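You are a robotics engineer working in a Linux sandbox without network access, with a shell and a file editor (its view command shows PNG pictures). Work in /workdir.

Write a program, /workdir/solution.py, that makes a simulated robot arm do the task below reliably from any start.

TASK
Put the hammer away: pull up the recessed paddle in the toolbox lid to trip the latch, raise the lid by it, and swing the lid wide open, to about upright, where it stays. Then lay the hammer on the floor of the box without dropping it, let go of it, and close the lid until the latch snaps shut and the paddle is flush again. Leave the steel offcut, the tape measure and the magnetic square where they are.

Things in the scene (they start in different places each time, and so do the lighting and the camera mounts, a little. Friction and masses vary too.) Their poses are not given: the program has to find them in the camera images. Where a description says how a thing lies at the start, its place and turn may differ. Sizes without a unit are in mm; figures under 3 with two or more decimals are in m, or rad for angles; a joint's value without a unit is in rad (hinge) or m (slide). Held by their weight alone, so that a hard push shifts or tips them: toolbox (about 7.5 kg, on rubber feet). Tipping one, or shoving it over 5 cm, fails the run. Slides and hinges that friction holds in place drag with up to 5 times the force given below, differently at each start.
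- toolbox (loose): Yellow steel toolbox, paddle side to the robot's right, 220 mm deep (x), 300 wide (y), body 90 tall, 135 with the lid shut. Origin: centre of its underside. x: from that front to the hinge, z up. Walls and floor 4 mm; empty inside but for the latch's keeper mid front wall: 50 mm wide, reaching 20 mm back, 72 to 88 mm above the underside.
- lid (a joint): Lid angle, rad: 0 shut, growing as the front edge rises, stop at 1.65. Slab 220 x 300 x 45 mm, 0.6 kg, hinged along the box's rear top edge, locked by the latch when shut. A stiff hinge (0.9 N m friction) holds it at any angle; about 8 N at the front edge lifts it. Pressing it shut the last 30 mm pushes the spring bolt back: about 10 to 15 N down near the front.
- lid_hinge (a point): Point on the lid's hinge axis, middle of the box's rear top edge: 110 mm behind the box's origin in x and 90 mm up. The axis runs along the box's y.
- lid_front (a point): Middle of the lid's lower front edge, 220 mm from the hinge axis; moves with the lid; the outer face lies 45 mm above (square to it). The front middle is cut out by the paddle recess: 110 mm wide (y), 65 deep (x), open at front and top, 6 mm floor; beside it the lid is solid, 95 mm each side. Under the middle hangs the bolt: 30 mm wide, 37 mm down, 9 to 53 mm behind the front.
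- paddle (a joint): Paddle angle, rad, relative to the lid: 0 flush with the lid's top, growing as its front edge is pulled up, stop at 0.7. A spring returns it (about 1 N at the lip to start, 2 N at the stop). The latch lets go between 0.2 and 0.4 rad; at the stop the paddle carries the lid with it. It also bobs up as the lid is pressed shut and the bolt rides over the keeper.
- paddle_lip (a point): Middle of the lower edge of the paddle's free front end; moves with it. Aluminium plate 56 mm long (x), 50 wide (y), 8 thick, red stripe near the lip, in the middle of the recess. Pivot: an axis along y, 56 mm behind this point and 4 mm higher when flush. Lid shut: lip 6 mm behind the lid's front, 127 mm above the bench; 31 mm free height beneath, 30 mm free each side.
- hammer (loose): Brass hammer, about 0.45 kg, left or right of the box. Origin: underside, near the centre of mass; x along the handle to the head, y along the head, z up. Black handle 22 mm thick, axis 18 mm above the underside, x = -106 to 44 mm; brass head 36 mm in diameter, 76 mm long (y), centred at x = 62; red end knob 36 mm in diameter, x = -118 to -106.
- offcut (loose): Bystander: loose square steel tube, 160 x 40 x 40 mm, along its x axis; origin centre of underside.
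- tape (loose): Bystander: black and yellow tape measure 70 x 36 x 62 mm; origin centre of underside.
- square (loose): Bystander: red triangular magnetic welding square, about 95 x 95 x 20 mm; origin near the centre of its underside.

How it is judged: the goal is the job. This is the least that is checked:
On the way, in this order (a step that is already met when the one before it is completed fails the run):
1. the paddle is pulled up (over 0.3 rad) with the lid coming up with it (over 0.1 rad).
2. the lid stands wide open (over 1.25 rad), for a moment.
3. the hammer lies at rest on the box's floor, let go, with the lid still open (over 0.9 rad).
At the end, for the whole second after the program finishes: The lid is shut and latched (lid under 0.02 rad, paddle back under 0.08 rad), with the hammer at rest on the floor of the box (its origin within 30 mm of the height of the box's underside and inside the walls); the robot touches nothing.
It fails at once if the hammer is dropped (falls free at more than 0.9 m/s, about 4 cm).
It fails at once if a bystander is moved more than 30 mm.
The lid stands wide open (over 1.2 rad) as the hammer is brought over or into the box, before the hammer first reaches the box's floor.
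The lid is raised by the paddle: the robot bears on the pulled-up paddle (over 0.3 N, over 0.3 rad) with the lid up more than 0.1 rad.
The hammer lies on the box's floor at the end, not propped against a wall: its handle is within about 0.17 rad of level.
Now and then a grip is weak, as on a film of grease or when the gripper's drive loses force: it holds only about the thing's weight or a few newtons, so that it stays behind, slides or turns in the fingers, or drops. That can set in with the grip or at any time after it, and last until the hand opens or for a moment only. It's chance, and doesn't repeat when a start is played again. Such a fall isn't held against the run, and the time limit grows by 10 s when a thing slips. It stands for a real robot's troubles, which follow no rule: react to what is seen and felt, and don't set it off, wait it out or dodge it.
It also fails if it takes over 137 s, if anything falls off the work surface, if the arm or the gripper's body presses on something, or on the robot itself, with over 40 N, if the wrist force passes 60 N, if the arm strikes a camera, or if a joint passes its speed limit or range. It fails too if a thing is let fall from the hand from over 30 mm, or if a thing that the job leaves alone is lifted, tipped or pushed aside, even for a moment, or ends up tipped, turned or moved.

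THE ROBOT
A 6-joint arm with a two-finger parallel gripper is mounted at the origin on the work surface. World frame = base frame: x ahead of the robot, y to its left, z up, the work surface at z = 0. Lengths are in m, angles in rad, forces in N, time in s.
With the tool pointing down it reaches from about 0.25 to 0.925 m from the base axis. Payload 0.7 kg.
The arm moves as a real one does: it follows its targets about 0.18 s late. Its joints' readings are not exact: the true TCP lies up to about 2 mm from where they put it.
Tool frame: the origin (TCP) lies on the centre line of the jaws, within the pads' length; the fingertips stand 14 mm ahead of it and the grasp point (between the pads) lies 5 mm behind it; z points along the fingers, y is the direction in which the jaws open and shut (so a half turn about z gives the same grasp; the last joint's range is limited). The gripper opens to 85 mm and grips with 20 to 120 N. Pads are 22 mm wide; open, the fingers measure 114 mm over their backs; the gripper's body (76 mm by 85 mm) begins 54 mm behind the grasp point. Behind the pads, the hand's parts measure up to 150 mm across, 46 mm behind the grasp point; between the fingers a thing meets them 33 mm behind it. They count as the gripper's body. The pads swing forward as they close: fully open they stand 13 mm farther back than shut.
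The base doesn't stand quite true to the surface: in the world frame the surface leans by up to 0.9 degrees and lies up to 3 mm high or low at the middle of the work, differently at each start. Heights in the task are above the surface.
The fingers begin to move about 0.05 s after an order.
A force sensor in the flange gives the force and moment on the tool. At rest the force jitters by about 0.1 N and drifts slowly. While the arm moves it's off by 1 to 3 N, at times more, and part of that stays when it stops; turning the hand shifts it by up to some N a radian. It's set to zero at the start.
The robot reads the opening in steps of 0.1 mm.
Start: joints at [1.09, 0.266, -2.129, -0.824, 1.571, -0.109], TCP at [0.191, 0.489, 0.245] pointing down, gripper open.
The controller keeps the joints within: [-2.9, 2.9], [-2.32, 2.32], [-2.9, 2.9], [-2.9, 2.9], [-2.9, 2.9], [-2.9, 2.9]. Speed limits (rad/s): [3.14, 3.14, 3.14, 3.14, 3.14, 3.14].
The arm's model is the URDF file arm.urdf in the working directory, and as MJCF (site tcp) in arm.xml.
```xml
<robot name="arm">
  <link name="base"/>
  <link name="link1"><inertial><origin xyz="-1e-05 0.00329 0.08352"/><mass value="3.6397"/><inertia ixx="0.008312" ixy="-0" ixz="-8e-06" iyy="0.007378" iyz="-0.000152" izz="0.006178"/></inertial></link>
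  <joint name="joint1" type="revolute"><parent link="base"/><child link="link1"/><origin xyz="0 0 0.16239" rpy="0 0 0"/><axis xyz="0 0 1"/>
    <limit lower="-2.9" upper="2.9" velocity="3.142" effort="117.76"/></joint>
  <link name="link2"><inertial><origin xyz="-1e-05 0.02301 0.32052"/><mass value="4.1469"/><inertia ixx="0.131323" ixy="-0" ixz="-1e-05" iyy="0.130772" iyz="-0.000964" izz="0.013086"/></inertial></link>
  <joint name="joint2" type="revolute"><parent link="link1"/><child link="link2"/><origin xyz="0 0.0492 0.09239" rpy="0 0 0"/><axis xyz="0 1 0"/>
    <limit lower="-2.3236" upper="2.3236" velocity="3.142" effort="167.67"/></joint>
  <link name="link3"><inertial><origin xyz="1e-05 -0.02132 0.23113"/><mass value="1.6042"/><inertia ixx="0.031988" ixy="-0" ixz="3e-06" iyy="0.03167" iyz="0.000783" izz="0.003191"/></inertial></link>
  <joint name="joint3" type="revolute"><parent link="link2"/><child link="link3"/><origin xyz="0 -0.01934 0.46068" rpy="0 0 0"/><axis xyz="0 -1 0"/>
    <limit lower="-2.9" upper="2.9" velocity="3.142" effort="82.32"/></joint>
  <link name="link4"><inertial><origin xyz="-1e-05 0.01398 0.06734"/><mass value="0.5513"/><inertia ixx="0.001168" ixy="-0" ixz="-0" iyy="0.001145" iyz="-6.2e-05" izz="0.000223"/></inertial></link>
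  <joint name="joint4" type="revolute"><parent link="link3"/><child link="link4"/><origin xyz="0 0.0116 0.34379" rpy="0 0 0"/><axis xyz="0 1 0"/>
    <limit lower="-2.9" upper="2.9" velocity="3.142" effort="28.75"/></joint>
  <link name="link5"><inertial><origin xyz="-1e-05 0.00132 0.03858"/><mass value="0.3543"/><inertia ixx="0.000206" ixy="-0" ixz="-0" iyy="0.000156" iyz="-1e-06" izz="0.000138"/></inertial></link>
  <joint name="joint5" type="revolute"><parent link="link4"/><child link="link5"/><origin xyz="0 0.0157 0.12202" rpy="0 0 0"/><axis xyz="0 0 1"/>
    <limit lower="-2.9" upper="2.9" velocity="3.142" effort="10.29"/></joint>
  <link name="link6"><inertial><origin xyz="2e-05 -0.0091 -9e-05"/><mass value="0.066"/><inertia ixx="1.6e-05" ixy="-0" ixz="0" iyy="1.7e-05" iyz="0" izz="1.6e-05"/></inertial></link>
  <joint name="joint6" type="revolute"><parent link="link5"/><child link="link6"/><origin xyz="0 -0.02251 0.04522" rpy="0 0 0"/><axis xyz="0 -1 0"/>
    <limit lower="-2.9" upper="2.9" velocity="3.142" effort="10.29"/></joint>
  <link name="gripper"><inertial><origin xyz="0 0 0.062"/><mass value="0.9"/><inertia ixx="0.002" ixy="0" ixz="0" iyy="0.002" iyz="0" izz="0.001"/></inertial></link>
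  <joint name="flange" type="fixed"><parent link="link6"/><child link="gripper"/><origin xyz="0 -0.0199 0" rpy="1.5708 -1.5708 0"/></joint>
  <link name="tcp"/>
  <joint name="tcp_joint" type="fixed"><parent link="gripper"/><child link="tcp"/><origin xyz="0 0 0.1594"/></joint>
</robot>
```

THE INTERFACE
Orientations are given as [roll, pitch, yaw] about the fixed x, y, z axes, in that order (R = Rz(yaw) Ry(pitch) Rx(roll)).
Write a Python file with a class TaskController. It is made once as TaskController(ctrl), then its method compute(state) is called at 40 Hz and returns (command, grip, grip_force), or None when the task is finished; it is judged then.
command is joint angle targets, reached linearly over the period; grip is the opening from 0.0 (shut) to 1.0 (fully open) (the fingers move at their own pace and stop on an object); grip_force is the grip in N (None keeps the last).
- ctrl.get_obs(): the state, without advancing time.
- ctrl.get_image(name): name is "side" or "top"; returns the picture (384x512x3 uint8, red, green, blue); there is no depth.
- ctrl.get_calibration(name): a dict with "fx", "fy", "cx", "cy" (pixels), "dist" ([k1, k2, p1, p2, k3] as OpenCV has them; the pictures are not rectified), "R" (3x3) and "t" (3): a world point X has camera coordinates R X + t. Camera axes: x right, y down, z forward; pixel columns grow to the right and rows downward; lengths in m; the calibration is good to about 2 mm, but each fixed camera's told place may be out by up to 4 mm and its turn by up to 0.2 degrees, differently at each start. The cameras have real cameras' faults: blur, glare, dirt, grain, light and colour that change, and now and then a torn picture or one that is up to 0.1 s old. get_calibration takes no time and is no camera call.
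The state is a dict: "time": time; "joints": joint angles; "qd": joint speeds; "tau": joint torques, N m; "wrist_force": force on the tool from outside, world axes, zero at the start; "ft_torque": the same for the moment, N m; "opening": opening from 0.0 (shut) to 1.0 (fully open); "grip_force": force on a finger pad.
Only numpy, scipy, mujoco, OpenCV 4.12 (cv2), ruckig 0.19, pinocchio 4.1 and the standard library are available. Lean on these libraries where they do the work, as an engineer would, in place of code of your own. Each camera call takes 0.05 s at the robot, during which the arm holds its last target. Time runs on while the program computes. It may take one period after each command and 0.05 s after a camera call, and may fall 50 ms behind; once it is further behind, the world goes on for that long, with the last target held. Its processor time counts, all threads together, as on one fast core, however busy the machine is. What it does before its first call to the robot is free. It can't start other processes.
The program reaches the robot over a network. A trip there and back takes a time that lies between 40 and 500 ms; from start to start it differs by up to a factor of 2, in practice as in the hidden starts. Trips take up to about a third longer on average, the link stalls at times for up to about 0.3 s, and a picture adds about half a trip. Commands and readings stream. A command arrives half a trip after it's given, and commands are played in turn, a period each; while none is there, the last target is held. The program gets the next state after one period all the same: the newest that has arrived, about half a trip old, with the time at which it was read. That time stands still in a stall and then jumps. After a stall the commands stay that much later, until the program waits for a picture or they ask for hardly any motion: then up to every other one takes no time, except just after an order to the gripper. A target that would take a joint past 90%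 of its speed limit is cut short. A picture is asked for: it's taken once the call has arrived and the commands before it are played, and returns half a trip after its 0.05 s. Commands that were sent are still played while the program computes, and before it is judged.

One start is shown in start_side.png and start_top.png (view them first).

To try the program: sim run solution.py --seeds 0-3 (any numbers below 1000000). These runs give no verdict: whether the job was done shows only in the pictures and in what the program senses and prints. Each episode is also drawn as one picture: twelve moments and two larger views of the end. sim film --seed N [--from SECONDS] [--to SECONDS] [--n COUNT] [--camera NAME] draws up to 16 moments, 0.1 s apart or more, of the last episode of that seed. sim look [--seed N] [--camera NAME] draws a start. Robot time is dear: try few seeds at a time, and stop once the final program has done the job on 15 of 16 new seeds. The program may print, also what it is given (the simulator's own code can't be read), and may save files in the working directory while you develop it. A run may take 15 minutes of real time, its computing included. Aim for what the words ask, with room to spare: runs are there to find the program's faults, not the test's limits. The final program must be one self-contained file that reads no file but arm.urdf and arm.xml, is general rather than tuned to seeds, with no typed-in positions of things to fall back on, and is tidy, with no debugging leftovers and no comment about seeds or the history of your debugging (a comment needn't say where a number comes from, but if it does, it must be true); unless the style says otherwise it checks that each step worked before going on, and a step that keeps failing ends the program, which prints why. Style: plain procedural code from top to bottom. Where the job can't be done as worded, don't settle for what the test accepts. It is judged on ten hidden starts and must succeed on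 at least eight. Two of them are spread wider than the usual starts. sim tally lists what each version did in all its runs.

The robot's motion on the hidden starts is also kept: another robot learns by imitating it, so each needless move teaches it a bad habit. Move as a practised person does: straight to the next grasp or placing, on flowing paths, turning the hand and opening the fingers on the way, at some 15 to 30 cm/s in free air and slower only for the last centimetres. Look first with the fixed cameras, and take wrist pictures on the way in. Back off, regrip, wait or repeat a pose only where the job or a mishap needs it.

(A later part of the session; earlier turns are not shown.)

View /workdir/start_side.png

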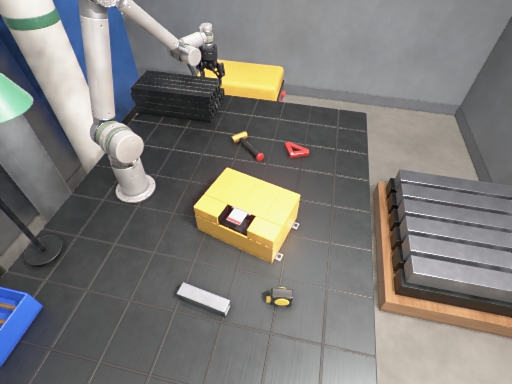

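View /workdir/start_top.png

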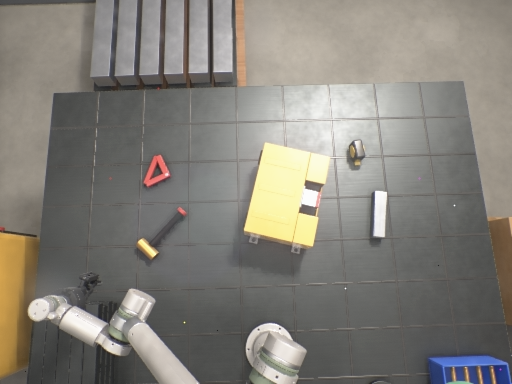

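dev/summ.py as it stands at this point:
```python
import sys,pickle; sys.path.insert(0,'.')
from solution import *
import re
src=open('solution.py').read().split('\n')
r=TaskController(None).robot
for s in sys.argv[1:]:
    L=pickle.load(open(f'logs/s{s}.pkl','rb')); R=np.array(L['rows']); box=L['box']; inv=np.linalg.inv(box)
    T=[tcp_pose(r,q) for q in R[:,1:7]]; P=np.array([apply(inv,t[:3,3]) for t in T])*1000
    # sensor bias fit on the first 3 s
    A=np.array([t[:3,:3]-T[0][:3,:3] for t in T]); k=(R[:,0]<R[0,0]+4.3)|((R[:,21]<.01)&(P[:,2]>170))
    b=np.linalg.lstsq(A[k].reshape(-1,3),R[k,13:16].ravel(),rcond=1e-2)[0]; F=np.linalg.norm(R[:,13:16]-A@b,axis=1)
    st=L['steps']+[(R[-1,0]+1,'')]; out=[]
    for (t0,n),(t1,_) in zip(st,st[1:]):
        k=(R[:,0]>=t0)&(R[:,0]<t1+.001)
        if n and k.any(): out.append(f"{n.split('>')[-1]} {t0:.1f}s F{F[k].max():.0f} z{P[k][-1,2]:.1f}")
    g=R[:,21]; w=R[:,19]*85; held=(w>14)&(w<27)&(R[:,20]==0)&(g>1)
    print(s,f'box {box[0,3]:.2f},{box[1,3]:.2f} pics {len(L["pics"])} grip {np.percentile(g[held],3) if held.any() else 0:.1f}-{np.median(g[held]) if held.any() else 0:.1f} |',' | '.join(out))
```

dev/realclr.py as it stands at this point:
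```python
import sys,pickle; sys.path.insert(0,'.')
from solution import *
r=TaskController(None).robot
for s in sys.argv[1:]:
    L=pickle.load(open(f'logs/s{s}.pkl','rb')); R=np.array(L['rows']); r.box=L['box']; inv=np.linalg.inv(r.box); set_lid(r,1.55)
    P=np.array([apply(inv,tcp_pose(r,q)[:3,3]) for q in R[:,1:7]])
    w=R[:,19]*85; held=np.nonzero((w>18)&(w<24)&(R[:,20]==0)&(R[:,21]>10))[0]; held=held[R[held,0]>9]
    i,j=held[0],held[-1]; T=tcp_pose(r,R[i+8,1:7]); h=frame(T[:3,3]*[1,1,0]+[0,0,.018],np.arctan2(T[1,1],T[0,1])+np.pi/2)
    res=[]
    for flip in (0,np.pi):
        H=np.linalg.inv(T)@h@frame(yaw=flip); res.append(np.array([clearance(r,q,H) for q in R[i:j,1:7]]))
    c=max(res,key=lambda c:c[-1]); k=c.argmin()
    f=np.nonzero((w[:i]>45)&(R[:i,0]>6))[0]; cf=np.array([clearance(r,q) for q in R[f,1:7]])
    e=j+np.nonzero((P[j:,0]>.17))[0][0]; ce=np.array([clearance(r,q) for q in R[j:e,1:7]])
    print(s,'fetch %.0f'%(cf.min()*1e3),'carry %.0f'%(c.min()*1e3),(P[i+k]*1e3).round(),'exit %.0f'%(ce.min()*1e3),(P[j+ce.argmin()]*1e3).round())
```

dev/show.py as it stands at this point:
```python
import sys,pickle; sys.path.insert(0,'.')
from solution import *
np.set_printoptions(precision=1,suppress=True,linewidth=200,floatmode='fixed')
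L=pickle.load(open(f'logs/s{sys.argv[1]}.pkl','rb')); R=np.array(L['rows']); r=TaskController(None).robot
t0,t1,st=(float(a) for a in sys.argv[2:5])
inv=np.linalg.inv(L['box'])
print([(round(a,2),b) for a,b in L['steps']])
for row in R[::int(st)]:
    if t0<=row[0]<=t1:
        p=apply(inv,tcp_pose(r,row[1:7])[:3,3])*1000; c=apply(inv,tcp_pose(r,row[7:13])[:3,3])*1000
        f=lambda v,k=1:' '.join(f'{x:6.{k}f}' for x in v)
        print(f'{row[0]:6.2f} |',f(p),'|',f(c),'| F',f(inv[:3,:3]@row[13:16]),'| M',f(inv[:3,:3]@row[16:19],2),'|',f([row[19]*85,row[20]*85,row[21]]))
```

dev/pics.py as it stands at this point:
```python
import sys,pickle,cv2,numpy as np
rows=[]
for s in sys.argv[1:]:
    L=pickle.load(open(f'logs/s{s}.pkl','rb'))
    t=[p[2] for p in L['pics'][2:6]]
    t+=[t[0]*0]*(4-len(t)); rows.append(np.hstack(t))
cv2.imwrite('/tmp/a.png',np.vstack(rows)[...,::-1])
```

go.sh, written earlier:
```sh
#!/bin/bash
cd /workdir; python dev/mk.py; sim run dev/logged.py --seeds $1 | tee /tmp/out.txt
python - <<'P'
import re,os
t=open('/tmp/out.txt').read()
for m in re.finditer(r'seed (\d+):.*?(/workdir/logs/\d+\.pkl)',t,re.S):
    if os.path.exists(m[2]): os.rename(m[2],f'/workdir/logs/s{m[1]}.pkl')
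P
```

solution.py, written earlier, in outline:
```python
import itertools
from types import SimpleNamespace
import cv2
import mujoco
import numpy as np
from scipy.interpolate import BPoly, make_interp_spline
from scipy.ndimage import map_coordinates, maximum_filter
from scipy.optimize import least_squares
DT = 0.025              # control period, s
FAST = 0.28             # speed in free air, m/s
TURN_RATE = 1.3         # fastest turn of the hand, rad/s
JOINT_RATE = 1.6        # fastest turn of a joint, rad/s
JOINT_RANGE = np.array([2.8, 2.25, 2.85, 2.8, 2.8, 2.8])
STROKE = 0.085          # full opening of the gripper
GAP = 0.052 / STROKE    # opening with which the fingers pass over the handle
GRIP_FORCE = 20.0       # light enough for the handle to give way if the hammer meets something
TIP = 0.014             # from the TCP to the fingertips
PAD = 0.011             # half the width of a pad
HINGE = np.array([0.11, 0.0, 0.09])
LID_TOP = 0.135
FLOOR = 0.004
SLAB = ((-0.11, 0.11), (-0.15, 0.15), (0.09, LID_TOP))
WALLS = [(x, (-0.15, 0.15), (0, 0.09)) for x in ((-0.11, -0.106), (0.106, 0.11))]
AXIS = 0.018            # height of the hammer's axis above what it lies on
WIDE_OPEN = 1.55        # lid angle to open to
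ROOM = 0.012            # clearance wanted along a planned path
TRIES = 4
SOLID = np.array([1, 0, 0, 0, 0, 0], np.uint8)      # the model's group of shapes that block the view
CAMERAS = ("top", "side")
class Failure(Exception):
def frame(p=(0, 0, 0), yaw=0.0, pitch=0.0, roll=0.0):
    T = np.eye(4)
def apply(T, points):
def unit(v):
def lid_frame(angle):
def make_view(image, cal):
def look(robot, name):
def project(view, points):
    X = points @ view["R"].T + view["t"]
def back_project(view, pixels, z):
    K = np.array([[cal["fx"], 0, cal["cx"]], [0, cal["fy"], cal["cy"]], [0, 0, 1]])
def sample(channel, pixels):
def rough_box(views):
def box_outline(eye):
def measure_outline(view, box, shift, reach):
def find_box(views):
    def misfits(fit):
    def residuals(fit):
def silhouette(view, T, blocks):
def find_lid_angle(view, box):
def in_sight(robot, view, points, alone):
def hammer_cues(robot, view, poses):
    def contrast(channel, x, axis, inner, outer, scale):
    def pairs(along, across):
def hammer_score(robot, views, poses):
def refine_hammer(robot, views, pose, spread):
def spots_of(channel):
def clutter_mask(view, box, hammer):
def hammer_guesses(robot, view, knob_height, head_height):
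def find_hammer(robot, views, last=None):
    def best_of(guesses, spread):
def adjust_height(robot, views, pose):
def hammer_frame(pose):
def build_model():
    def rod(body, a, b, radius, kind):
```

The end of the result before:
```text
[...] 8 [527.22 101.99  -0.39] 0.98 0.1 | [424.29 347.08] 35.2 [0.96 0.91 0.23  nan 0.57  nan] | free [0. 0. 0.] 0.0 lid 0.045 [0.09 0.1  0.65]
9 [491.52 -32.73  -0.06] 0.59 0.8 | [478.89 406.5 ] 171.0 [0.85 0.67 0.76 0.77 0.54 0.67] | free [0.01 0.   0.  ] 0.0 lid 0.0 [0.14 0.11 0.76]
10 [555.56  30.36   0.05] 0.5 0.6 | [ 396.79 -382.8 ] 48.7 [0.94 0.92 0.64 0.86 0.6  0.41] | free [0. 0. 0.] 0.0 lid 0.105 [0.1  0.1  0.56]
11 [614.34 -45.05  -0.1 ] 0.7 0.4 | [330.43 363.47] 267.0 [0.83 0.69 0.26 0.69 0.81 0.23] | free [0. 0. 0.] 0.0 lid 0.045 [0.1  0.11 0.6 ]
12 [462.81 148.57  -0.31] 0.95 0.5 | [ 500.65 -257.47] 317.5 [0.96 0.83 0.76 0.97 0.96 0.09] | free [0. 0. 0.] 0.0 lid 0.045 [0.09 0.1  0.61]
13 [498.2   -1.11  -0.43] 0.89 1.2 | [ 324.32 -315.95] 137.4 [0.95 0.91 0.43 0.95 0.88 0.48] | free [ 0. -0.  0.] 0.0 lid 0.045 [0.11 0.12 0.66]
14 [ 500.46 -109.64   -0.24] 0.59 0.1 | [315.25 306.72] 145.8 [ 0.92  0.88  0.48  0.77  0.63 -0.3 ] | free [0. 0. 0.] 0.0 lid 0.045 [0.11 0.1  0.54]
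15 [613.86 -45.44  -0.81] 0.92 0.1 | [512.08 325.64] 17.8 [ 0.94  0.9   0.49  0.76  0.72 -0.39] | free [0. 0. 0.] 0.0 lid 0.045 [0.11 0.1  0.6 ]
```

```bash
cd /workdir; dev/go.sh 20-27 | grep -v drawn; python dev/summ.py 20 21 22 23 24 25 26 27;  python dev/realclr.py 20 21 22 23 24 25 26 27
```

```text
seed 20: ran (37.86 s, 0.98 s of it while the program computed)
  peaks (forces smoothed over 0.04 s; joint_speed as a share of its limit): {'wrist_N': 35.02, 'joint_speed': 0.49}
  printed:
    /workdir/logs/1799218486275510809.pkl
    The hammer is not on the floor of the box; fetching it again.
    The hammer is in the box and the lid is shut.
seed 21: ran (36.18 s, 0.82 s of it while the program computed)
  peaks (forces smoothed over 0.04 s; joint_speed as a share of its limit): {'wrist_N': 28.77, 'joint_speed': 0.36}
  printed:
    /workdir/logs/1799218486287624389.pkl
    The hammer is not on the floor of the box; fetching it again.
    The hammer is in the box and the lid is shut.
seed 22: ran (33.32 s, 0.42 s of it while the program computed)
  peaks (forces smoothed over 0.04 s; joint_speed as a share of its limit): {'wrist_N': 29.47, 'joint_speed': 0.33}
  printed:
    /workdir/logs/1799218486505248896.pkl
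    The hammer is in the box and the lid is shut.
seed 23: ran (29.88 s, 0.33 s of it while the program computed)
  peaks (forces smoothed over 0.04 s; joint_speed as a share of its limit): {'wrist_N': 29.91, 'joint_speed': 0.34}
  printed:
    /workdir/logs/1799218486439169260.pkl
    The hammer is in the box and the lid is shut.
seed 24: ran (28.22 s, 0.28 s of it while the program computed)
  peaks (forces smoothed over 0.04 s; joint_speed as a share of its limit): {'wrist_N': 25.56, 'joint_speed': 0.33}
  printed:
    /workdir/logs/1799218534404763090.pkl
    The hammer is in the box and the lid is shut.
seed 25: ran (33.13 s, 0.7 s of it while the program computed)
  peaks (forces smoothed over 0.04 s; joint_speed as a share of its limit): {'wrist_N': 22.73, 'joint_speed': 0.33}
  printed:
    /workdir/logs/1799218543228062225.pkl
    The hammer is not on the floor of the box; fetching it again.
    The hammer is in the box and the lid is shut.
seed 26: ran (31.01 s, 0.45 s of it while the program computed)
  peaks (forces smoothed over 0.04 s; joint_speed as a share of its limit): {'wrist_N': 28.7, 'joint_speed': 0.28}
  printed:
    /workdir/logs/1799218558361825773.pkl
    The hammer is in the box and the lid is shut.
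seed 27: ran (29.49 s, 0.27 s of it while the program computed)
  peaks (forces smoothed over 0.04 s; joint_speed as a share of its limit): {'wrist_N': 23.88, 'joint_speed': 0.34}
  printed:
    /workdir/logs/1799218567857882407.pkl
    The hammer is in the box and the lid is shut.
8 run
20 box 0.45,-0.01 pics 7 grip 19.5-19.8 | open_lid:617 0.0s F13 z298.7 | transfer:702 8.5s F7 z29.1 | transfer:705 12.4s F5 z17.0 | transfer:708 13.0s F5 z64.4 | stow_hammer:754 14.1s F2 z83.8 | search_hammer:745 14.2s F3 z356.2 | transfer:702 17.6s F3 z31.6 | transfer:705 21.3s F9 z20.3 | transfer:708 21.9s F7 z33.7 | transfer:710 27.5s F15 z33.5 | stow_hammer:754 27.6s F25 z33.3 | close_lid:633 27.7s F25 z164.3 | close_lid:636 34.2s F11 z152.2 | close_lid:639 35.4s F28 z160.2
21 box 0.65,-0.04 pics 5 grip 19.2-19.6 | open_lid:617 0.0s F15 z301.2 | transfer:702 8.9s F6 z37.5 | transfer:705 12.7s F5 z21.4 | transfer:708 13.4s F5 z76.5 | stow_hammer:754 14.5s F2 z98.0 | transfer:702 14.6s F3 z36.0 | transfer:705 18.1s F5 z21.2 | transfer:708 18.8s F7 z33.8 | transfer:710 24.3s F5 z26.2 | stow_hammer:754 25.8s F5 z26.1 | close_lid:633 25.9s F9 z167.3 | close_lid:636 32.4s F11 z152.4 | close_lid:639 33.7s F30 z154.9
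22 box 0.61,0.00 pics 3 grip 19.5-19.8 | open_lid:617 0.0s F14 z299.0 | transfer:702 9.0s F7 z31.0 | transfer:705 12.5s F9 z16.4 | transfer:708 13.2s F6 z34.0 | transfer:710 19.1s F4 z21.3 | stow_hammer:754 21.8s F3 z21.3 | close_lid:633 21.9s F8 z166.7 | close_lid:636 28.7s F11 z149.2 | close_lid:639 30.8s F31 z150.2
23 box 0.64,0.12 pics 3 grip 19.5-19.7 | open_lid:617 0.0s F15 z301.2 | transfer:702 8.1s F7 z28.6 | transfer:705 12.8s F7 z21.1 | transfer:708 13.3s F7 z32.6 | transfer:710 17.6s F5 z21.4 | stow_hammer:754 19.7s F4 z21.2 | close_lid:633 19.8s F10 z162.3 | close_lid:636 26.4s F12 z151.8 | close_lid:639 27.5s F31 z173.6
24 box 0.53,0.00 pics 3 grip 19.5-19.7 | open_lid:617 0.0s F18 z299.0 | transfer:702 8.6s F6 z33.3 | transfer:705 12.7s F7 z19.7 | transfer:708 13.3s F6 z34.3 | transfer:710 16.8s F5 z27.6 | stow_hammer:754 17.8s F5 z27.5 | close_lid:633 17.9s F9 z164.9 | close_lid:636 24.4s F11 z151.8 | close_lid:639 25.8s F27 z156.7
25 box 0.50,-0.11 pics 5 grip 19.3-19.4 | open_lid:617 0.0s F15 z298.2 | transfer:702 8.8s F7 z31.1 | transfer:705 12.9s F5 z23.5 | transfer:708 13.5s F5 z75.5 | stow_hammer:754 14.4s F2 z95.8 | transfer:702 14.5s F3 z27.6 | transfer:705 17.2s F6 z20.1 | transfer:708 17.8s F7 z32.4 | transfer:710 21.6s F5 z26.0 | stow_hammer:754 22.7s F9 z25.9 | close_lid:633 22.8s F9 z160.6 | close_lid:636 29.4s F13 z150.3 | close_lid:639 30.8s F25 z173.4
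26 box 0.58,-0.07 pics 3 grip 19.5-19.7 | open_lid:617 0.0s F14 z298.1 | transfer:702 8.9s F7 z30.8 | transfer:705 12.5s F6 z19.6 | transfer:708 13.1s F9 z33.1 | transfer:710 19.0s F6 z25.9 | stow_hammer:754 20.3s F4 z25.8 | close_lid:633 20.4s F9 z163.9 | close_lid:636 26.8s F11 z149.4 | close_lid:639 28.6s F29 z159.9
27 box 0.67,-0.11 pics 3 grip 19.3-19.7 | open_lid:617 0.0s F14 z300.6 | transfer:702 9.3s F8 z38.2 | transfer:705 13.6s F6 z23.5 | transfer:708 14.2s F8 z35.0 | transfer:710 18.3s F7 z34.3 | stow_hammer:754 18.5s F10 z34.2 | close_lid:633 18.6s F10 z165.2 | close_lid:636 25.3s F11 z150.4 | close_lid:639 27.0s F25 z153.9
20 fetch 24 carry 9 [ -2.  40. 189.] exit 14 [-11.  40. 220.]
21 fetch 24 carry 10 [ 10.  67. 315.] exit 15 [-5. 44. 25.]
22 fetch 24 carry 11 [ -3. -48.  83.] exit 15 [ -5. -46.  20.]
23 fetch 24 carry 13 [-5. 45. 28.] exit 13 [ -7.  47. 206.]
24 fetch 24 carry 12 [-5. 46. 28.] exit 16 [-5. 46. 26.]
25 fetch 24 carry 11 [-11. -47.  68.] exit 15 [ -5. -44.  25.]
26 fetch 24 carry 13 [-5. 46. 27.] exit 15 [-5. 45. 25.]
27 fetch 24 carry 12 [ -5. -46.  34.] exit 16 [ 19. -29. 318.]
```

```bash
cd /workdir; for a in "20 12.8 14.2 2" "21 13.2 14.6 2" "25 13.3 14.5 2" "20 21.7 28.4 8" "27 14 19.3 6"; do echo $a; python dev/show.py $a | tail -n +2 | cut -c1-30,53-; done; python dev/pics.py 20 21 25 27
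```

View /tmp/a.png

```text
20 12.8 14.2 2
 12.81 |  451.8   73.8   17.2  | F    0.5   -0.4    0.3 | M  -0.01   0.00   0.01 |   51.4    0.0    0.0
 12.86 |  451.8   73.7   17.0  | F    0.5   -0.3    0.4 | M  -0.02   0.00   0.01 |   44.9    0.0    0.0
 12.91 |  451.8   73.8   16.9  | F    0.4   -0.3    0.6 | M  -0.02   0.00   0.01 |   37.6    0.0    0.0
 12.96 |  451.8   73.7   16.8  | F    0.5   -0.4    0.4 | M  -0.01  -0.00   0.01 |   30.1    0.0    0.0
 13.01 |  452.0   73.9   16.9  | F    2.6    3.6    2.3 | M   0.54  -0.20   0.04 |   22.6    0.0    1.1
 13.06 |  452.0   73.6   17.0  | F    1.2    0.8    1.9 | M   0.26  -0.07   0.13 |   20.9    0.0   19.5
 13.11 |  452.0   73.6   17.0  | F    0.9    0.9    2.1 | M   0.24  -0.02   0.13 |   20.9    0.0   19.5
 13.16 |  452.0   73.6   17.0  | F    1.0    1.3    2.1 | M   0.25  -0.03   0.13 |   20.9    0.0   19.5
 13.21 |  452.0   73.6   17.0  | F    1.1    1.1    2.2 | M   0.25  -0.03   0.13 |   20.9    0.0   19.5
 13.26 |  452.0   73.6   17.0  | F    1.1    1.1    2.3 | M   0.25  -0.03   0.13 |   20.9    0.0   19.5
 13.31 |  452.0   73.6   17.0  | F    1.0    1.0    2.3 | M   0.25  -0.03   0.13 |   20.9    0.0   19.5
 13.36 |  452.0   73.6   17.0  | F    0.9    1.2    2.2 | M   0.25  -0.02   0.13 |   20.9    0.0   19.5
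 13.41 |  452.0   73.6   17.0  | F    1.1    1.1    2.2 | M   0.25  -0.02   0.13 |   20.9    0.0   19.5
 13.46 |  452.0   73.6   16.9  | F    0.9    0.1    1.0 | M   0.05  -0.02   0.15 |   20.9    0.0   19.5
 13.51 |  452.0   73.6   16.9  | F    1.5   -0.3    2.6 | M  -0.02  -0.09   0.17 |   20.9    0.0   19.6
 13.56 |  452.0   73.6   16.8  | F    1.4   -0.2    1.9 | M  -0.03  -0.05   0.16 |   20.9    0.0   19.6
 13.61 |  452.0   73.6   16.8  | F    1.2   -0.0    1.8 | M  -0.03  -0.06   0.16 |   20.9    0.0   19.6
 13.66 |  451.9   73.7   16.8  | F    1.5   -0.4    2.3 | M  -0.06  -0.08   0.16 |   20.9    0.0   19.6
 13.71 |  451.6   74.0   16.8  | F    0.9   -0.7   -1.1 | M  -0.08  -0.07   0.10 |   20.8    0.0   19.6
 13.76 |  451.1   74.5   18.1  | F   -0.0   -0.4   -3.5 | M  -0.01   0.01   0.04 |   20.8    0.0   19.7
 13.81 |  451.2   74.5   21.8  | F    0.4   -1.1   -5.1 | M  -0.00   0.01   0.04 |   20.7    0.0   19.7
 13.86 |  451.7   74.0   27.6  | F    0.8    1.8    0.7 | M   0.29  -0.04   0.02 |   20.1    0.0   18.6
 13.91 |  453.1   72.8   36.0  | F    0.8   -2.9    2.1 | M  -0.18  -0.06   0.01 |   13.2    0.0    0.0
 13.96 |  453.3   72.6   43.7  | F   -0.1   -0.1   -0.2 | M  -0.00   0.04   0.01 |    5.1    0.0    0.0
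 14.01 |  453.4   72.5   51.6  | F    0.2   -1.2   -1.2 | M  -0.02   0.01   0.01 |    0.2    0.0    0.0
 14.06 |  453.3   72.6   60.0  | F    0.2   -1.1   -1.6 | M  -0.01  -0.02   0.01 |    0.0    0.0    0.0
 14.11 |  452.9   73.0   69.0  | F    1.5   -0.8   -1.6 | M  -0.00  -0.01   0.02 |    0.0   52.0    0.0
 14.16 |  452.2   73.8   78.6  | F    0.3    0.7   -0.8 | M   0.01   0.01   0.01 |    0.0   52.0    0.0
21 13.2 14.6 2
 13.22 |  326.7  302.4   21.3  | F   -0.7   -1.0    0.4 | M   0.03  -0.01   0.03 |   41.3    0.0    0.0
 13.27 |  326.6  302.2   21.2  | F   -0.3   -0.2    0.3 | M   0.01  -0.00   0.02 |   33.9    0.0    0.0
 13.32 |  326.3  301.7   21.3  | F   -3.0   -4.9    1.8 | M  -0.66   0.51   0.03 |   26.3    0.0    2.0
 13.37 |  326.3  301.5   21.4  | F   -0.5    0.9    3.6 | M   0.30   0.17   0.01 |   20.9    0.0   19.6
 13.42 |  326.3  301.4   21.4  | F   -0.4    0.7    4.1 | M   0.32   0.15   0.03 |   20.8    0.0   19.4
 13.47 |  326.3  301.5   21.4  | F   -0.5    0.5    4.3 | M   0.28   0.17   0.01 |   20.8    0.0   19.4
 13.52 |  326.3  301.4   21.4  | F   -0.8    0.4    4.1 | M   0.29   0.17   0.02 |   20.8    0.0   19.4
 13.57 |  326.3  301.5   21.3  | F    1.2   -1.0    0.6 | M   0.05  -0.21   0.05 |   20.8    0.0   19.5
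 13.62 |  326.3  301.5   21.4  | F    1.4   -1.2    0.5 | M   0.04  -0.24   0.05 |   20.8    0.0   19.5
 13.67 |  326.3  301.5   21.4  | F    1.4   -1.2    0.6 | M   0.04  -0.23   0.06 |   20.8    0.0   19.6
 13.72 |  326.3  301.4   21.4  | F    1.3   -1.0    0.6 | M   0.05  -0.24   0.06 |   20.8    0.0   19.6
 13.77 |  326.3  301.5   21.3  | F    1.2   -0.9    3.1 | M   0.06  -0.18   0.07 |   20.8    0.0   19.6
 13.82 |  326.3  301.5   21.3  | F    0.8   -1.0    3.6 | M   0.05  -0.19   0.08 |   20.8    0.0   19.6
 13.87 |  326.3  301.5   21.3  | F    0.8   -1.3    3.5 | M   0.01  -0.13   0.08 |   20.8    0.0   19.6
 13.92 |  326.3  301.4   21.3  | F    0.7   -0.6    3.2 | M   0.18  -0.17   0.08 |   20.8    0.0   19.7
 13.97 |  326.3  301.4   21.3  | F    1.2   -0.1    3.4 | M   0.24  -0.18   0.08 |   20.8    0.0   19.7
 14.02 |  326.3  301.4   21.3  | F    1.1   -0.1    3.3 | M   0.26  -0.18   0.08 |   20.8    0.0   19.7
 14.07 |  326.2  301.5   21.2  | F    2.2   -1.9    2.1 | M  -0.08  -0.39   0.08 |   20.8    0.0   19.7
 14.12 |  325.1  302.2   21.4  | F    0.5   -2.3   -2.9 | M  -0.04  -0.05   0.03 |   20.8    0.0   19.7
 14.17 |  323.8  303.2   23.0  | F    0.3   -2.1   -4.6 | M   0.05   0.06   0.01 |   20.8    0.0   19.7
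 14.22 |  323.5  303.3   27.4  | F   -0.4   -0.3   -5.1 | M   0.03   0.02   0.02 |   20.7    0.0   19.7
 14.27 |  323.9  303.0   33.8  | F   -0.1    0.2   -3.6 | M   0.03   0.02   0.01 |   20.7    0.0   19.7
 14.32 |  324.8  302.2   42.0  | F   -0.6    0.1    2.3 | M  -0.00  -0.06   0.03 |   16.6    0.0    2.1
 14.37 |  325.2  301.9   50.4  | F    0.1   -1.1   -0.9 | M  -0.01  -0.02   0.02 |    8.6    0.0    0.0
 14.42 |  325.2  301.9   58.7  | F    0.2   -0.8   -0.9 | M  -0.00  -0.00   0.00 |    1.1    0.0    0.0
 14.47 |  324.9  302.2   67.4  | F    0.4   -1.7   -0.3 | M   0.01  -0.01   0.02 |    0.0    0.0    0.0
 14.52 |  324.1  302.8   76.5  | F    0.4   -1.1   -0.3 | M   0.00  -0.02   0.02 |    0.0   52.0    0.0
 14.57 |  323.6  303.3   86.6  | F   -0.4   -1.3    0.1 | M   0.05  -0.00   0.04 |    0.0   52.0    0.0
25 13.3 14.5 2
 13.31 | -388.4   35.7   23.2  | F    0.8   -0.2    0.7 | M   0.02   0.03  -0.00 |   41.3    0.0    0.0
 13.36 | -388.4   35.5   23.3  | F    3.4   -3.6    3.3 | M  -0.48  -0.27  -0.02 |   33.9    0.0    1.0
 13.41 | -388.6   35.6   23.4  | F    1.7   -0.7    1.4 | M  -0.14  -0.06  -0.02 |   26.3    0.0    0.4
 13.46 | -388.8   35.7   23.5  | F    0.9    0.5    4.9 | M   0.04   0.09  -0.20 |   21.2    0.0   19.3
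 13.51 | -388.8   35.6   23.5  | F    2.5   -0.0    4.7 | M  -0.03  -0.13  -0.21 |   21.1    0.0   19.3
 13.56 | -388.8   35.6   23.5  | F    3.0   -0.1    4.9 | M  -0.04  -0.15  -0.21 |   21.1    0.0   19.3
 13.61 | -388.8   35.7   23.5  | F    2.9   -0.0    4.9 | M  -0.04  -0.15  -0.21 |   21.1    0.0   19.3
 13.66 | -388.8   35.7   23.4  | F    1.8    0.4    0.6 | M   0.03   0.03  -0.13 |   20.8    0.0   19.6
 13.71 | -388.7   35.7   23.3  | F    1.7   -0.4    2.6 | M  -0.13   0.02  -0.09 |   20.8    0.0   20.4
 13.76 | -388.8   35.7   23.3  | F    1.8   -0.3    2.5 | M  -0.14   0.03  -0.10 |   20.8    0.0   20.4
 13.81 | -388.7   35.7   23.2  | F    1.9   -0.4    2.7 | M  -0.15   0.03  -0.09 |   20.8    0.0   20.4
 13.86 | -388.7   35.7   23.2  | F    1.8   -0.3    2.5 | M  -0.14   0.03  -0.09 |   20.8    0.0   20.4
 13.91 | -388.7   35.7   23.2  | F    1.8   -0.6    2.4 | M  -0.14   0.03  -0.09 |   20.8    0.0   20.4
 13.96 | -388.7   35.7   23.2  | F    1.9   -0.3    2.5 | M  -0.15   0.03  -0.10 |   20.8    0.0   20.4
 14.01 | -388.4   36.0   22.9  | F    1.7   -1.7    2.1 | M  -0.41   0.04  -0.12 |   20.8    0.0   20.5
 14.06 | -387.7   36.6   23.0  | F    1.6    0.3   -2.4 | M  -0.06   0.07  -0.06 |   20.8    0.0   19.9
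 14.11 | -387.4   37.0   25.1  | F    1.0    0.3   -3.5 | M   0.04   0.05  -0.03 |   20.8    0.0   19.7
 14.16 | -387.6   36.8   29.8  | F    0.9    0.2   -4.2 | M   0.02   0.05  -0.02 |   20.7    0.0   19.7
 14.21 | -388.0   36.4   36.4  | F    1.7    0.4   -1.3 | M   0.05   0.04  -0.03 |   20.4    0.0   19.1
 14.26 | -388.9   35.6   45.0  | F    1.4   -0.5    1.0 | M  -0.01   0.08  -0.02 |   12.9    0.0    0.0
 14.31 | -389.1   35.4   53.5  | F    2.9    0.2    0.9 | M  -0.01   0.06  -0.03 |    4.9    0.0    0.0
 14.36 | -389.1   35.4   62.1  | F    1.3   -0.3    1.0 | M  -0.00   0.02  -0.01 |    0.2    0.0    0.0
 14.41 | -388.8   35.7   70.9  | F    1.5    0.1    0.3 | M  -0.01   0.04  -0.02 |    0.0    0.0    0.0
 14.46 | -388.2   36.2   80.2  | F    1.8   -0.3    0.6 | M  -0.01   0.05  -0.02 |    0.0   52.0    0.0
20 21.7 28.4 8
 21.76 |  448.4   74.3   20.3  | F    0.7   -0.3    0.5 | M  -0.02  -0.00   0.01 |   44.9    0.0    0.0
 21.96 |  448.7   74.1   20.3  | F   -0.2    0.7    1.4 | M   0.19   0.06   0.04 |   20.8    0.0   19.5
 22.16 |  448.7   74.1   20.3  | F   -0.1    0.9    2.1 | M   0.17   0.10   0.03 |   20.8    0.0   19.5
 22.36 |  448.7   74.1   20.3  | F   -0.2    0.8    2.0 | M   0.18   0.10   0.04 |   20.8    0.0   19.5
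 22.56 |  448.7   74.1   20.3  | F    0.3    0.2    3.0 | M   0.08   0.01   0.04 |   20.8    0.0   19.5
 22.76 |  448.0   74.7   30.6  | F   -0.6   -0.9   -5.7 | M  -0.03  -0.02   0.01 |   20.8    0.0   19.8
 22.96 |  448.9   73.8   62.1  | F    0.7   -1.6   -4.9 | M  -0.05  -0.04   0.02 |   20.8    0.0   19.8
 23.16 |  447.6   75.2  103.6  | F   -0.3   -1.6   -6.4 | M  -0.04  -0.03   0.02 |   20.8    0.0   19.8
 23.36 |  447.6   74.7  157.5  | F    0.3    0.6   -6.5 | M  -0.03  -0.05   0.03 |   20.8    0.0   19.8
 23.56 |  444.4   74.3  213.1  | F    1.5    0.3   -5.3 | M  -0.03  -0.07   0.02 |   20.8    0.0   19.8
 23.76 |  435.1   73.5  268.0  | F    0.5    0.6   -5.3 | M  -0.03  -0.08   0.02 |   20.8    0.0   19.8
 23.96 |  414.3   72.0  319.1  | F    0.8   -0.6   -4.5 | M  -0.03  -0.10   0.02 |   20.7    0.0   19.8
 24.16 |  378.0   69.4  360.1  | F    0.7   -3.0   -4.4 | M  -0.04  -0.07   0.03 |   20.7    0.0   19.8
 24.36 |  331.1   64.0  390.0  | F    0.6   -3.3   -4.5 | M  -0.08  -0.07   0.05 |   20.7    0.0   19.8
 24.56 |  277.1   60.5  403.2  | F    0.6   -2.1   -5.1 | M  -0.05  -0.03   0.06 |   20.7    0.0   19.8
 24.76 |  221.6   56.8  406.5  | F    1.1   -4.0   -3.6 | M  -0.07   0.00   0.08 |   20.7    0.0   19.8
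 24.96 |  166.0   54.2  400.1  | F   -0.4   -2.8   -3.1 | M  -0.07   0.02   0.10 |   20.7    0.0   19.8
 25.16 |  113.3   50.4  384.5  | F   -1.3   -5.9   -4.5 | M  -0.11   0.04   0.13 |   20.7    0.0   19.8
 25.36 |   66.8   47.5  358.7  | F   -2.0   -6.3   -3.9 | M  -0.09   0.07   0.13 |   20.7    0.0   19.8
 25.56 |   32.2   44.4  316.4  | F   -1.5   -6.8   -4.0 | M  -0.09   0.09   0.15 |   20.7    0.0   19.8
 25.76 |   11.3   42.1  265.0  | F   -1.7   -7.5   -4.2 | M  -0.11   0.07   0.17 |   20.7    0.0   19.8
 25.96 |    0.7   40.5  210.1  | F   -2.9   -7.5   -3.4 | M  -0.10   0.07   0.17 |   20.7    0.0   19.8
 26.16 |   -3.9   39.8  155.1  | F   -2.7   -7.4   -5.0 | M  -0.10   0.05   0.16 |   20.7    0.0   19.8
 26.36 |   -5.2   40.7  108.3  | F   -2.7   -7.1   -3.6 | M  -0.09   0.05   0.14 |   20.7    0.0   19.8
 26.56 |   -5.5   41.5   77.2  | F   -2.2   -6.9   -3.8 | M  -0.09   0.05   0.16 |   20.7    0.0   19.8
 26.76 |   -5.5   41.7   58.5  | F   -3.0   -7.3   -4.0 | M  -0.10   0.05   0.16 |   20.7    0.0   19.8
 26.96 |   -5.3   43.0   46.7  | F   -2.5   -6.1   -3.7 | M  -0.09   0.05   0.14 |   20.7    0.0   19.8
 27.16 |   -5.1   44.3   39.3  | F   -2.2   -7.2   -4.6 | M  -0.11   0.04   0.16 |   20.7    0.0   19.8
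 27.36 |   -5.1   44.8   35.5  | F   -2.4   -7.1   -3.9 | M  -0.11   0.05   0.16 |   20.7    0.0   19.8
 27.56 |   -5.1   44.6   33.6  | F   -1.4   -2.1   11.0 | M   0.94  -0.17   0.16 |   20.7    0.0   21.1
 28.32 |   -4.7   46.4   31.8  | F   -2.1   -8.0    1.1 | M  -0.08   0.05   0.17 |   52.0   52.0    0.0
27 14 19.3 6
 14.05 | -307.0  325.4   23.5  | F   -0.0    7.0    0.1 | M   0.25  -0.00  -0.04 |   49.6    0.0    0.0
 14.20 | -307.2  325.2   23.4  | F    0.6    6.8    0.5 | M   0.16  -0.01  -0.05 |   27.7    0.0    0.2
 14.35 | -307.5  325.3   23.5  | F    0.9    7.7    3.9 | M   0.24  -0.15  -0.22 |   20.9    0.0   19.3
 14.50 | -307.5  325.3   23.5  | F    1.1    7.7    4.1 | M   0.24  -0.15  -0.22 |   20.9    0.0   19.3
 14.65 | -307.5  325.3   23.5  | F    1.4    7.9    5.9 | M   0.27  -0.19  -0.23 |   20.9    0.0   19.4
 14.80 | -307.5  325.3   23.5  | F    1.3    7.5    7.7 | M   0.24  -0.16  -0.24 |   20.9    0.0   19.5
 14.95 | -307.1  325.5   23.6  | F   -1.1    7.1    0.4 | M   0.03   0.22  -0.16 |   20.8    0.0   19.4
 15.10 | -306.1  326.4   32.0  | F    0.1    8.9   -6.4 | M   0.27  -0.06  -0.05 |   20.8    0.0   19.6
 15.25 | -306.7  325.9   53.4  | F    0.9    7.9   -5.4 | M   0.25  -0.05  -0.05 |   20.8    0.0   19.6
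 15.40 | -304.8  327.5   79.6  | F    0.1    7.1   -6.1 | M   0.28  -0.11  -0.04 |   20.8    0.0   19.6
 15.55 | -302.1  323.2  112.6  | F   -0.8    9.4   -6.0 | M   0.37   0.04  -0.05 |   20.8    0.0   19.6
 15.70 | -289.4  305.9  142.5  | F   -1.8    6.8   -4.7 | M   0.32   0.03  -0.05 |   20.8    0.0   19.6
 15.85 | -268.1  279.1  160.5  | F   -0.8    8.6   -4.4 | M   0.31   0.00  -0.06 |   20.8    0.0   19.7
 16.00 | -243.1  248.4  169.4  | F   -1.0    7.3   -4.5 | M   0.24   0.00  -0.05 |   20.8    0.0   19.7
 16.15 | -217.7  215.9  177.1  | F   -2.1    7.5   -5.2 | M   0.26  -0.00  -0.05 |   20.8    0.0   19.7
 16.30 | -191.7  183.3  179.9  | F   -2.0    7.0   -6.5 | M   0.27   0.02  -0.05 |   20.8    0.0   19.7
 16.45 | -165.6  150.8  180.2  | F   -0.5    7.1   -5.6 | M   0.29  -0.00  -0.05 |   20.8    0.0   19.7
 16.60 | -139.5  118.1  178.9  | F   -2.1    7.3   -4.2 | M   0.27   0.02  -0.05 |   20.8    0.0   19.7
 16.75 | -113.5   85.5  175.9  | F   -1.0    8.0   -4.6 | M   0.25   0.05  -0.04 |   20.8    0.0   19.7
 16.90 |  -87.6   53.1  170.4  | F   -2.2    6.1   -4.6 | M   0.22   0.04  -0.03 |   20.8    0.0   19.7
 17.05 |  -62.3   21.3  160.8  | F   -3.9    6.9   -3.3 | M   0.23   0.06  -0.04 |   20.8    0.0   19.7
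 17.20 |  -39.3   -7.2  143.8  | F   -2.5    4.2   -3.2 | M   0.11   0.02  -0.03 |   20.8    0.0   19.7
 17.35 |  -22.4  -26.0  117.6  | F   -3.6    5.4   -3.6 | M   0.13   0.01  -0.03 |   20.8    0.0   19.7
 17.50 |  -14.0  -35.5   91.0  | F   -1.3    5.0   -4.7 | M   0.17   0.01  -0.03 |   20.8    0.0   19.7
 17.65 |  -10.4  -40.1   70.8  | F   -3.3    5.0   -5.9 | M   0.19   0.06  -0.03 |   20.8    0.0   19.6
 17.80 |   -7.5  -43.1   57.2  | F   -2.9    5.9   -4.4 | M   0.21   0.05  -0.04 |   20.8    0.0   19.7
 17.95 |   -5.9  -44.2   47.5  | F   -2.0    5.6   -5.3 | M   0.21   0.04  -0.03 |   20.8    0.0   19.6
 18.10 |   -5.3  -44.7   41.0  | F   -2.9    5.2   -4.8 | M   0.21   0.07  -0.03 |   20.8    0.0   19.6
 18.25 |   -5.1  -44.9   36.5  | F   -2.7    4.9   -5.1 | M   0.21   0.07  -0.04 |   20.8    0.0   19.6
 18.40 |   -5.1  -45.7   34.4  | F   -2.7    6.3    2.0 | M   0.42   0.07  -0.02 |   20.8    0.0   20.1
 18.55 |   -5.2  -47.0   34.2  | F   -1.9    8.7    8.6 | M   0.81   0.03  -0.02 |   20.8   52.0   20.6
```

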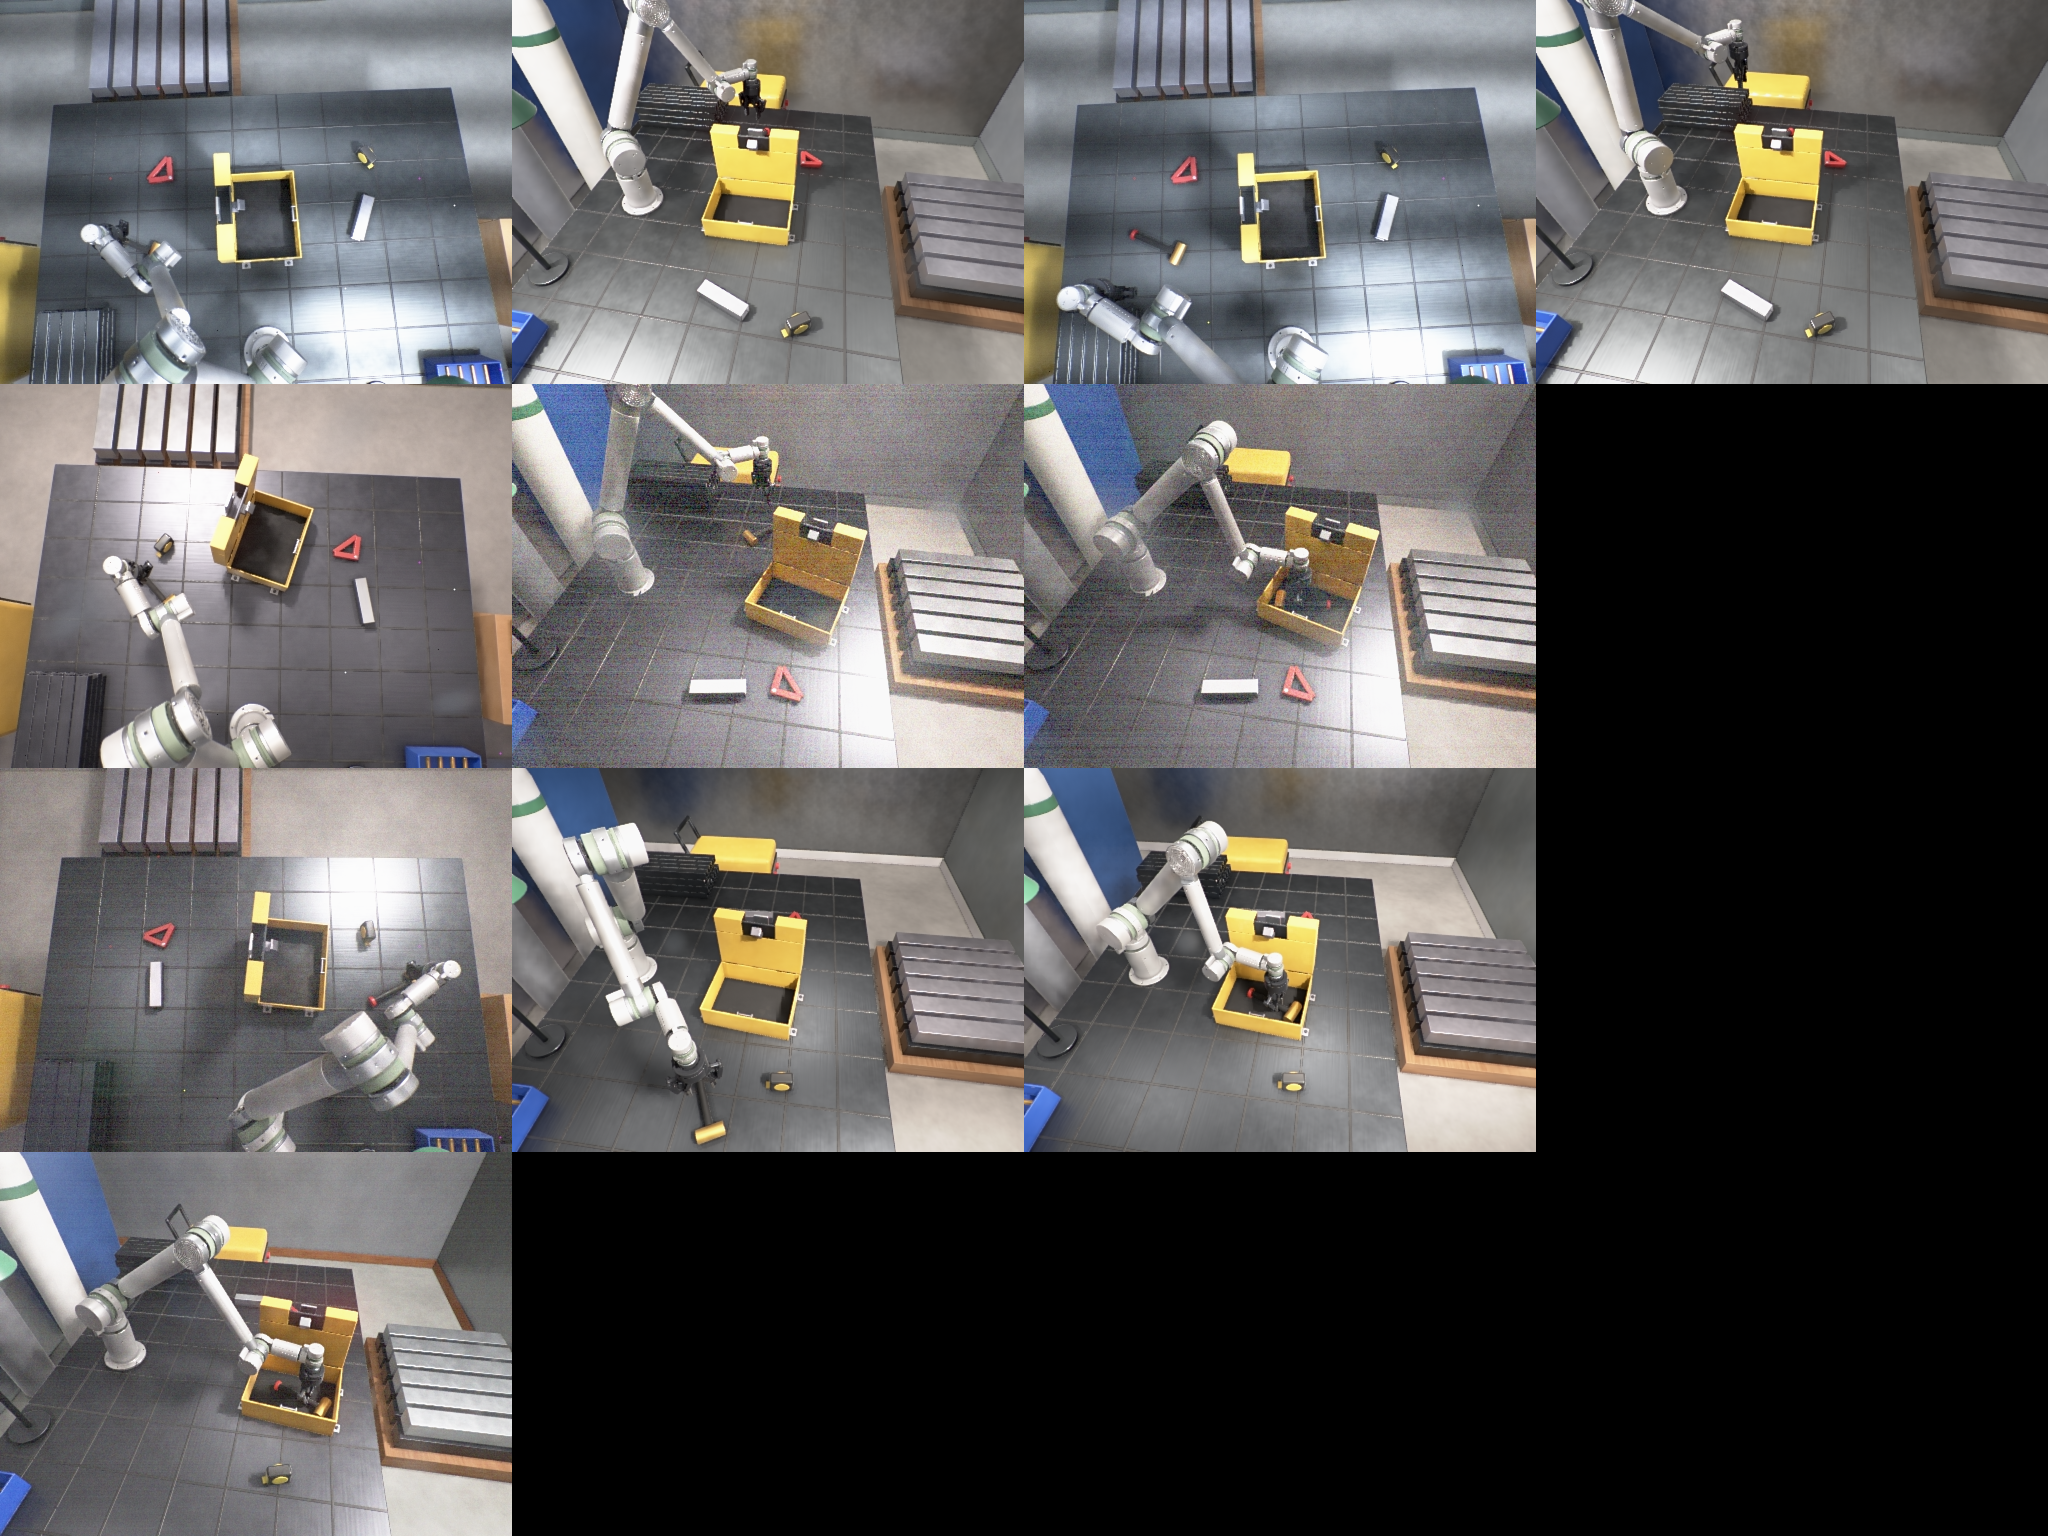

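```bash
cd /workdir; cat > dev/lean.py <<'E'
import sys,pickle; sys.path.insert(0,'.')
from solution import *
from scipy.optimize import minimize
np.set_printoptions(precision=1,suppress=True,linewidth=190)
# seed: pick z, touch z, lid z (mm, box frame)
GT={0:(21.3,27.9,152.2),2:(21.1,28.3,147.5),5:(20.3,20.3,147.8),6:(22.1,25.2,150.6),7:(20.1,29.1,149.9),8:(21.3,25.2,149.3),9:(21.3,28.2,148.9),20:(20.3,33.5,152.2),21:(21.2,26.2,152.4),22:(16.4,21.3,149.2),23:(21.1,21.4,151.8),24:(19.7,27.6,151.8),25:(20.1,26.,150.3),26:(19.6,25.9,149.4),27:(23.5,34.3,150.4)}
def load(s):
    L=pickle.load(open(f'logs/s{s}.pkl','rb')); r=TaskController(None).robot; r.q=L['rows'][0][1:7]
    views=[make_view(p[2],p[3]) for p in L['pics'][:2]]
    box,sh,_=find_box(views); r.box=box; set_lid(r,0)
    for v,x,p in zip(views,sh,L['pics']): v['shift']=x; v['img']=p[2]
    h,c=find_hammer(r,views); return r,views,box,h,c
def centroid(view,ch,p,rad):
    uv=project(view,p); ys,xs=np.mgrid[:384,:512]
    for _ in range(3):
        d=np.hypot(xs-uv[0],ys-uv[1]); k=d<rad; bg=np.median(view[ch][(d>rad)&(d<rad+4)])
        v=view[ch][k]-bg; top=np.percentile(v,92); w=np.clip((v/top-.25)/.35,0,1); uv=np.array([w@xs[k],w@ys[k]])/w.sum()
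    return uv
def grid(views,box):
    step=.003; gx,gy=np.meshgrid(np.arange(.15,.92,step*2),np.arange(-.55,.6,step),indexing='ij')
    P=np.stack([gx,gy,0*gx+box[2,3]],-1); E=[]; ok=np.ones(gx.shape,bool)
    for v in views:
        uv=project(v,P); g=np.log(v['img'].astype(np.float32).mean(2)+20)
        I=sample(g,uv).astype(np.float32); I=cv2.GaussianBlur(I,(0,0),.7,sigmaY=2.5)
        e=abs(I-cv2.medianBlur(I,5)*0-cv2.GaussianBlur(I,(0,0),3,sigmaY=.1)); e=np.tanh(e/(3*np.median(e))); e=cv2.GaussianBlur(e,(0,0),1)
        E.append(e-cv2.GaussianBlur(e,(0,0),8))
        col=(v['yellow']>np.median(v['yellow'])+25)|(v['red']>30); m=cv2.dilate(col.astype(np.uint8),np.ones((13,13)))
        ok&=(sample(m,uv)==0)&(abs(uv-[256,192])<[250,186]).all(-1)
    par=sum(s*(gy-v['eye'][1])/v['eye'][2] for s,v in zip((-1,1),views))/step
    I,J=np.indices(gx.shape); dx,dy=gx-box[0,3],gy-box[1,3]
    f=lambda p:np.mean(E[0][ok]*map_coordinates(E[1],[I[ok],(J+par*(p[0]+p[1]*dx+p[2]*dy))[ok]],order=1))
    cands=[(z,a,b) for z in (-.003,0,.003) for a in (-.012,0,.012) for b in (-.012,0,.012)]
    p=max(cands,key=f); res=minimize(lambda u:-f(u*[.003,.01,.01])*1e3,np.array(p)/[.003,.01,.01],method='Nelder-Mead',options=dict(initial_simplex=np.array(p)/[.003,.01,.01]+np.vstack([np.zeros(3),np.eye(3)*.5]),xatol=.03,fatol=1))
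    return res.x*[.003,.01,.01],-res.fun/1e3/np.sqrt(np.mean(E[0][ok]**2)*np.mean(E[1][ok]**2)),E
if __name__=='__main__':
  rows=[]
  for s,(pk,td,lid) in GT.items():
    r,views,box,h,c=load(s); boxz=lid-149; truth=pk-(td-4-boxz)
    st=(adjust_height(r,views,h)-h)[2]/.55*1e3
    T=hammer_frame(h); zs=[]
    for ch,x,rad in (('red',-.112,.03),('brass',.062,.055)):
        p=apply(T,[x,0,0]); uv=[centroid(v,ch,p,rad*v['cal']['fx']/np.linalg.norm(p-v['eye'])) for v in views]
        X=least_squares(lambda X:np.concatenate([project(v,X)-u for v,u in zip(views,uv)]),p).x; zs.append((X[2]-p[2])*1e3)
    p,q,E=grid(views,box); g=(p[1:]@(h[:2]-box[:2,3]))*1e3
    print(s,'truth %.1f box %.1f rel %.1f | stereo %.1f cent'%(truth,boxz,truth-boxz,st),np.array(zs),'| grid rel %.1f z0 %.1f'%(g,p[0]*1e3),np.degrees(p[1:]).round(2).tolist(),'q %.2f'%q,c[1,:2])
    rows.append([truth,boxz,truth-boxz,st,np.mean(zs),g,p[0]*1e3])
  rows=np.array(rows); np.set_printoptions(precision=2); print(rows.mean(0),rows.std(0)); print(np.corrcoef(rows.T))
E
python dev/lean.py
```

```text
0 truth 0.6 box 3.2 rel -2.6 | stereo 3.8 cent [-2.1  1.5] | grid rel -0.0 z0 -0.1 [0.0, 0.0] q 0.60 [0.9 0.9]
2 truth -4.7 box -1.5 rel -3.2 | stereo -5.0 cent [-1.2  1.7] | grid rel -2.0 z0 -1.8 [-0.06, 0.46] q 0.42 [0.9 0.8]
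5 truth 2.8 box -1.2 rel 4.0 | stereo 7.2 cent [ 7.8 -3.3] | grid rel 2.2 z0 -1.4 [0.48, 0.72] q 0.49 [0.8 0.6]
/workdir/dev/lean.py:17: RuntimeWarning: divide by zero encountered in divide
  v=view[ch][k]-bg; top=np.percentile(v,92); w=np.clip((v/top-.25)/.35,0,1); uv=np.array([w@xs[k],w@ys[k]])/w.sum()
/workdir/dev/lean.py:17: RuntimeWarning: invalid value encountered in divide
  v=view[ch][k]-bg; top=np.percentile(v,92); w=np.clip((v/top-.25)/.35,0,1); uv=np.array([w@xs[k],w@ys[k]])/w.sum()
numpy/_core/fromnumeric.py:3860: RuntimeWarning: Mean of empty slice.
  return _methods._mean(a, axis=axis, dtype=dtype,
numpy/_core/_methods.py:144: RuntimeWarning: invalid value encountered in divide
  ret = ret.dtype.type(ret / rcount)
Traceback (most recent call last):
  File "/workdir/dev/lean.py", line 42, in <module>
    p=apply(T,[x,0,0]); uv=[centroid(v,ch,p,rad*v['cal']['fx']/np.linalg.norm(p-v['eye'])) for v in views]
                            ~~~~~~~~^^^^^^^^^^^^^^^^^^^^^^^^^^^^^^^^^^^^^^^^^^^^^^^^^^^^^^
  File "/workdir/dev/lean.py", line 17, in centroid
    v=view[ch][k]-bg; top=np.percentile(v,92); w=np.clip((v/top-.25)/.35,0,1); uv=np.array([w@xs[k],w@ys[k]])/w.sum()
                          ~~~~~~~~~~~~~^^^^^^
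IndexError: index -1 is out of bounds for axis 0 with size 0
```

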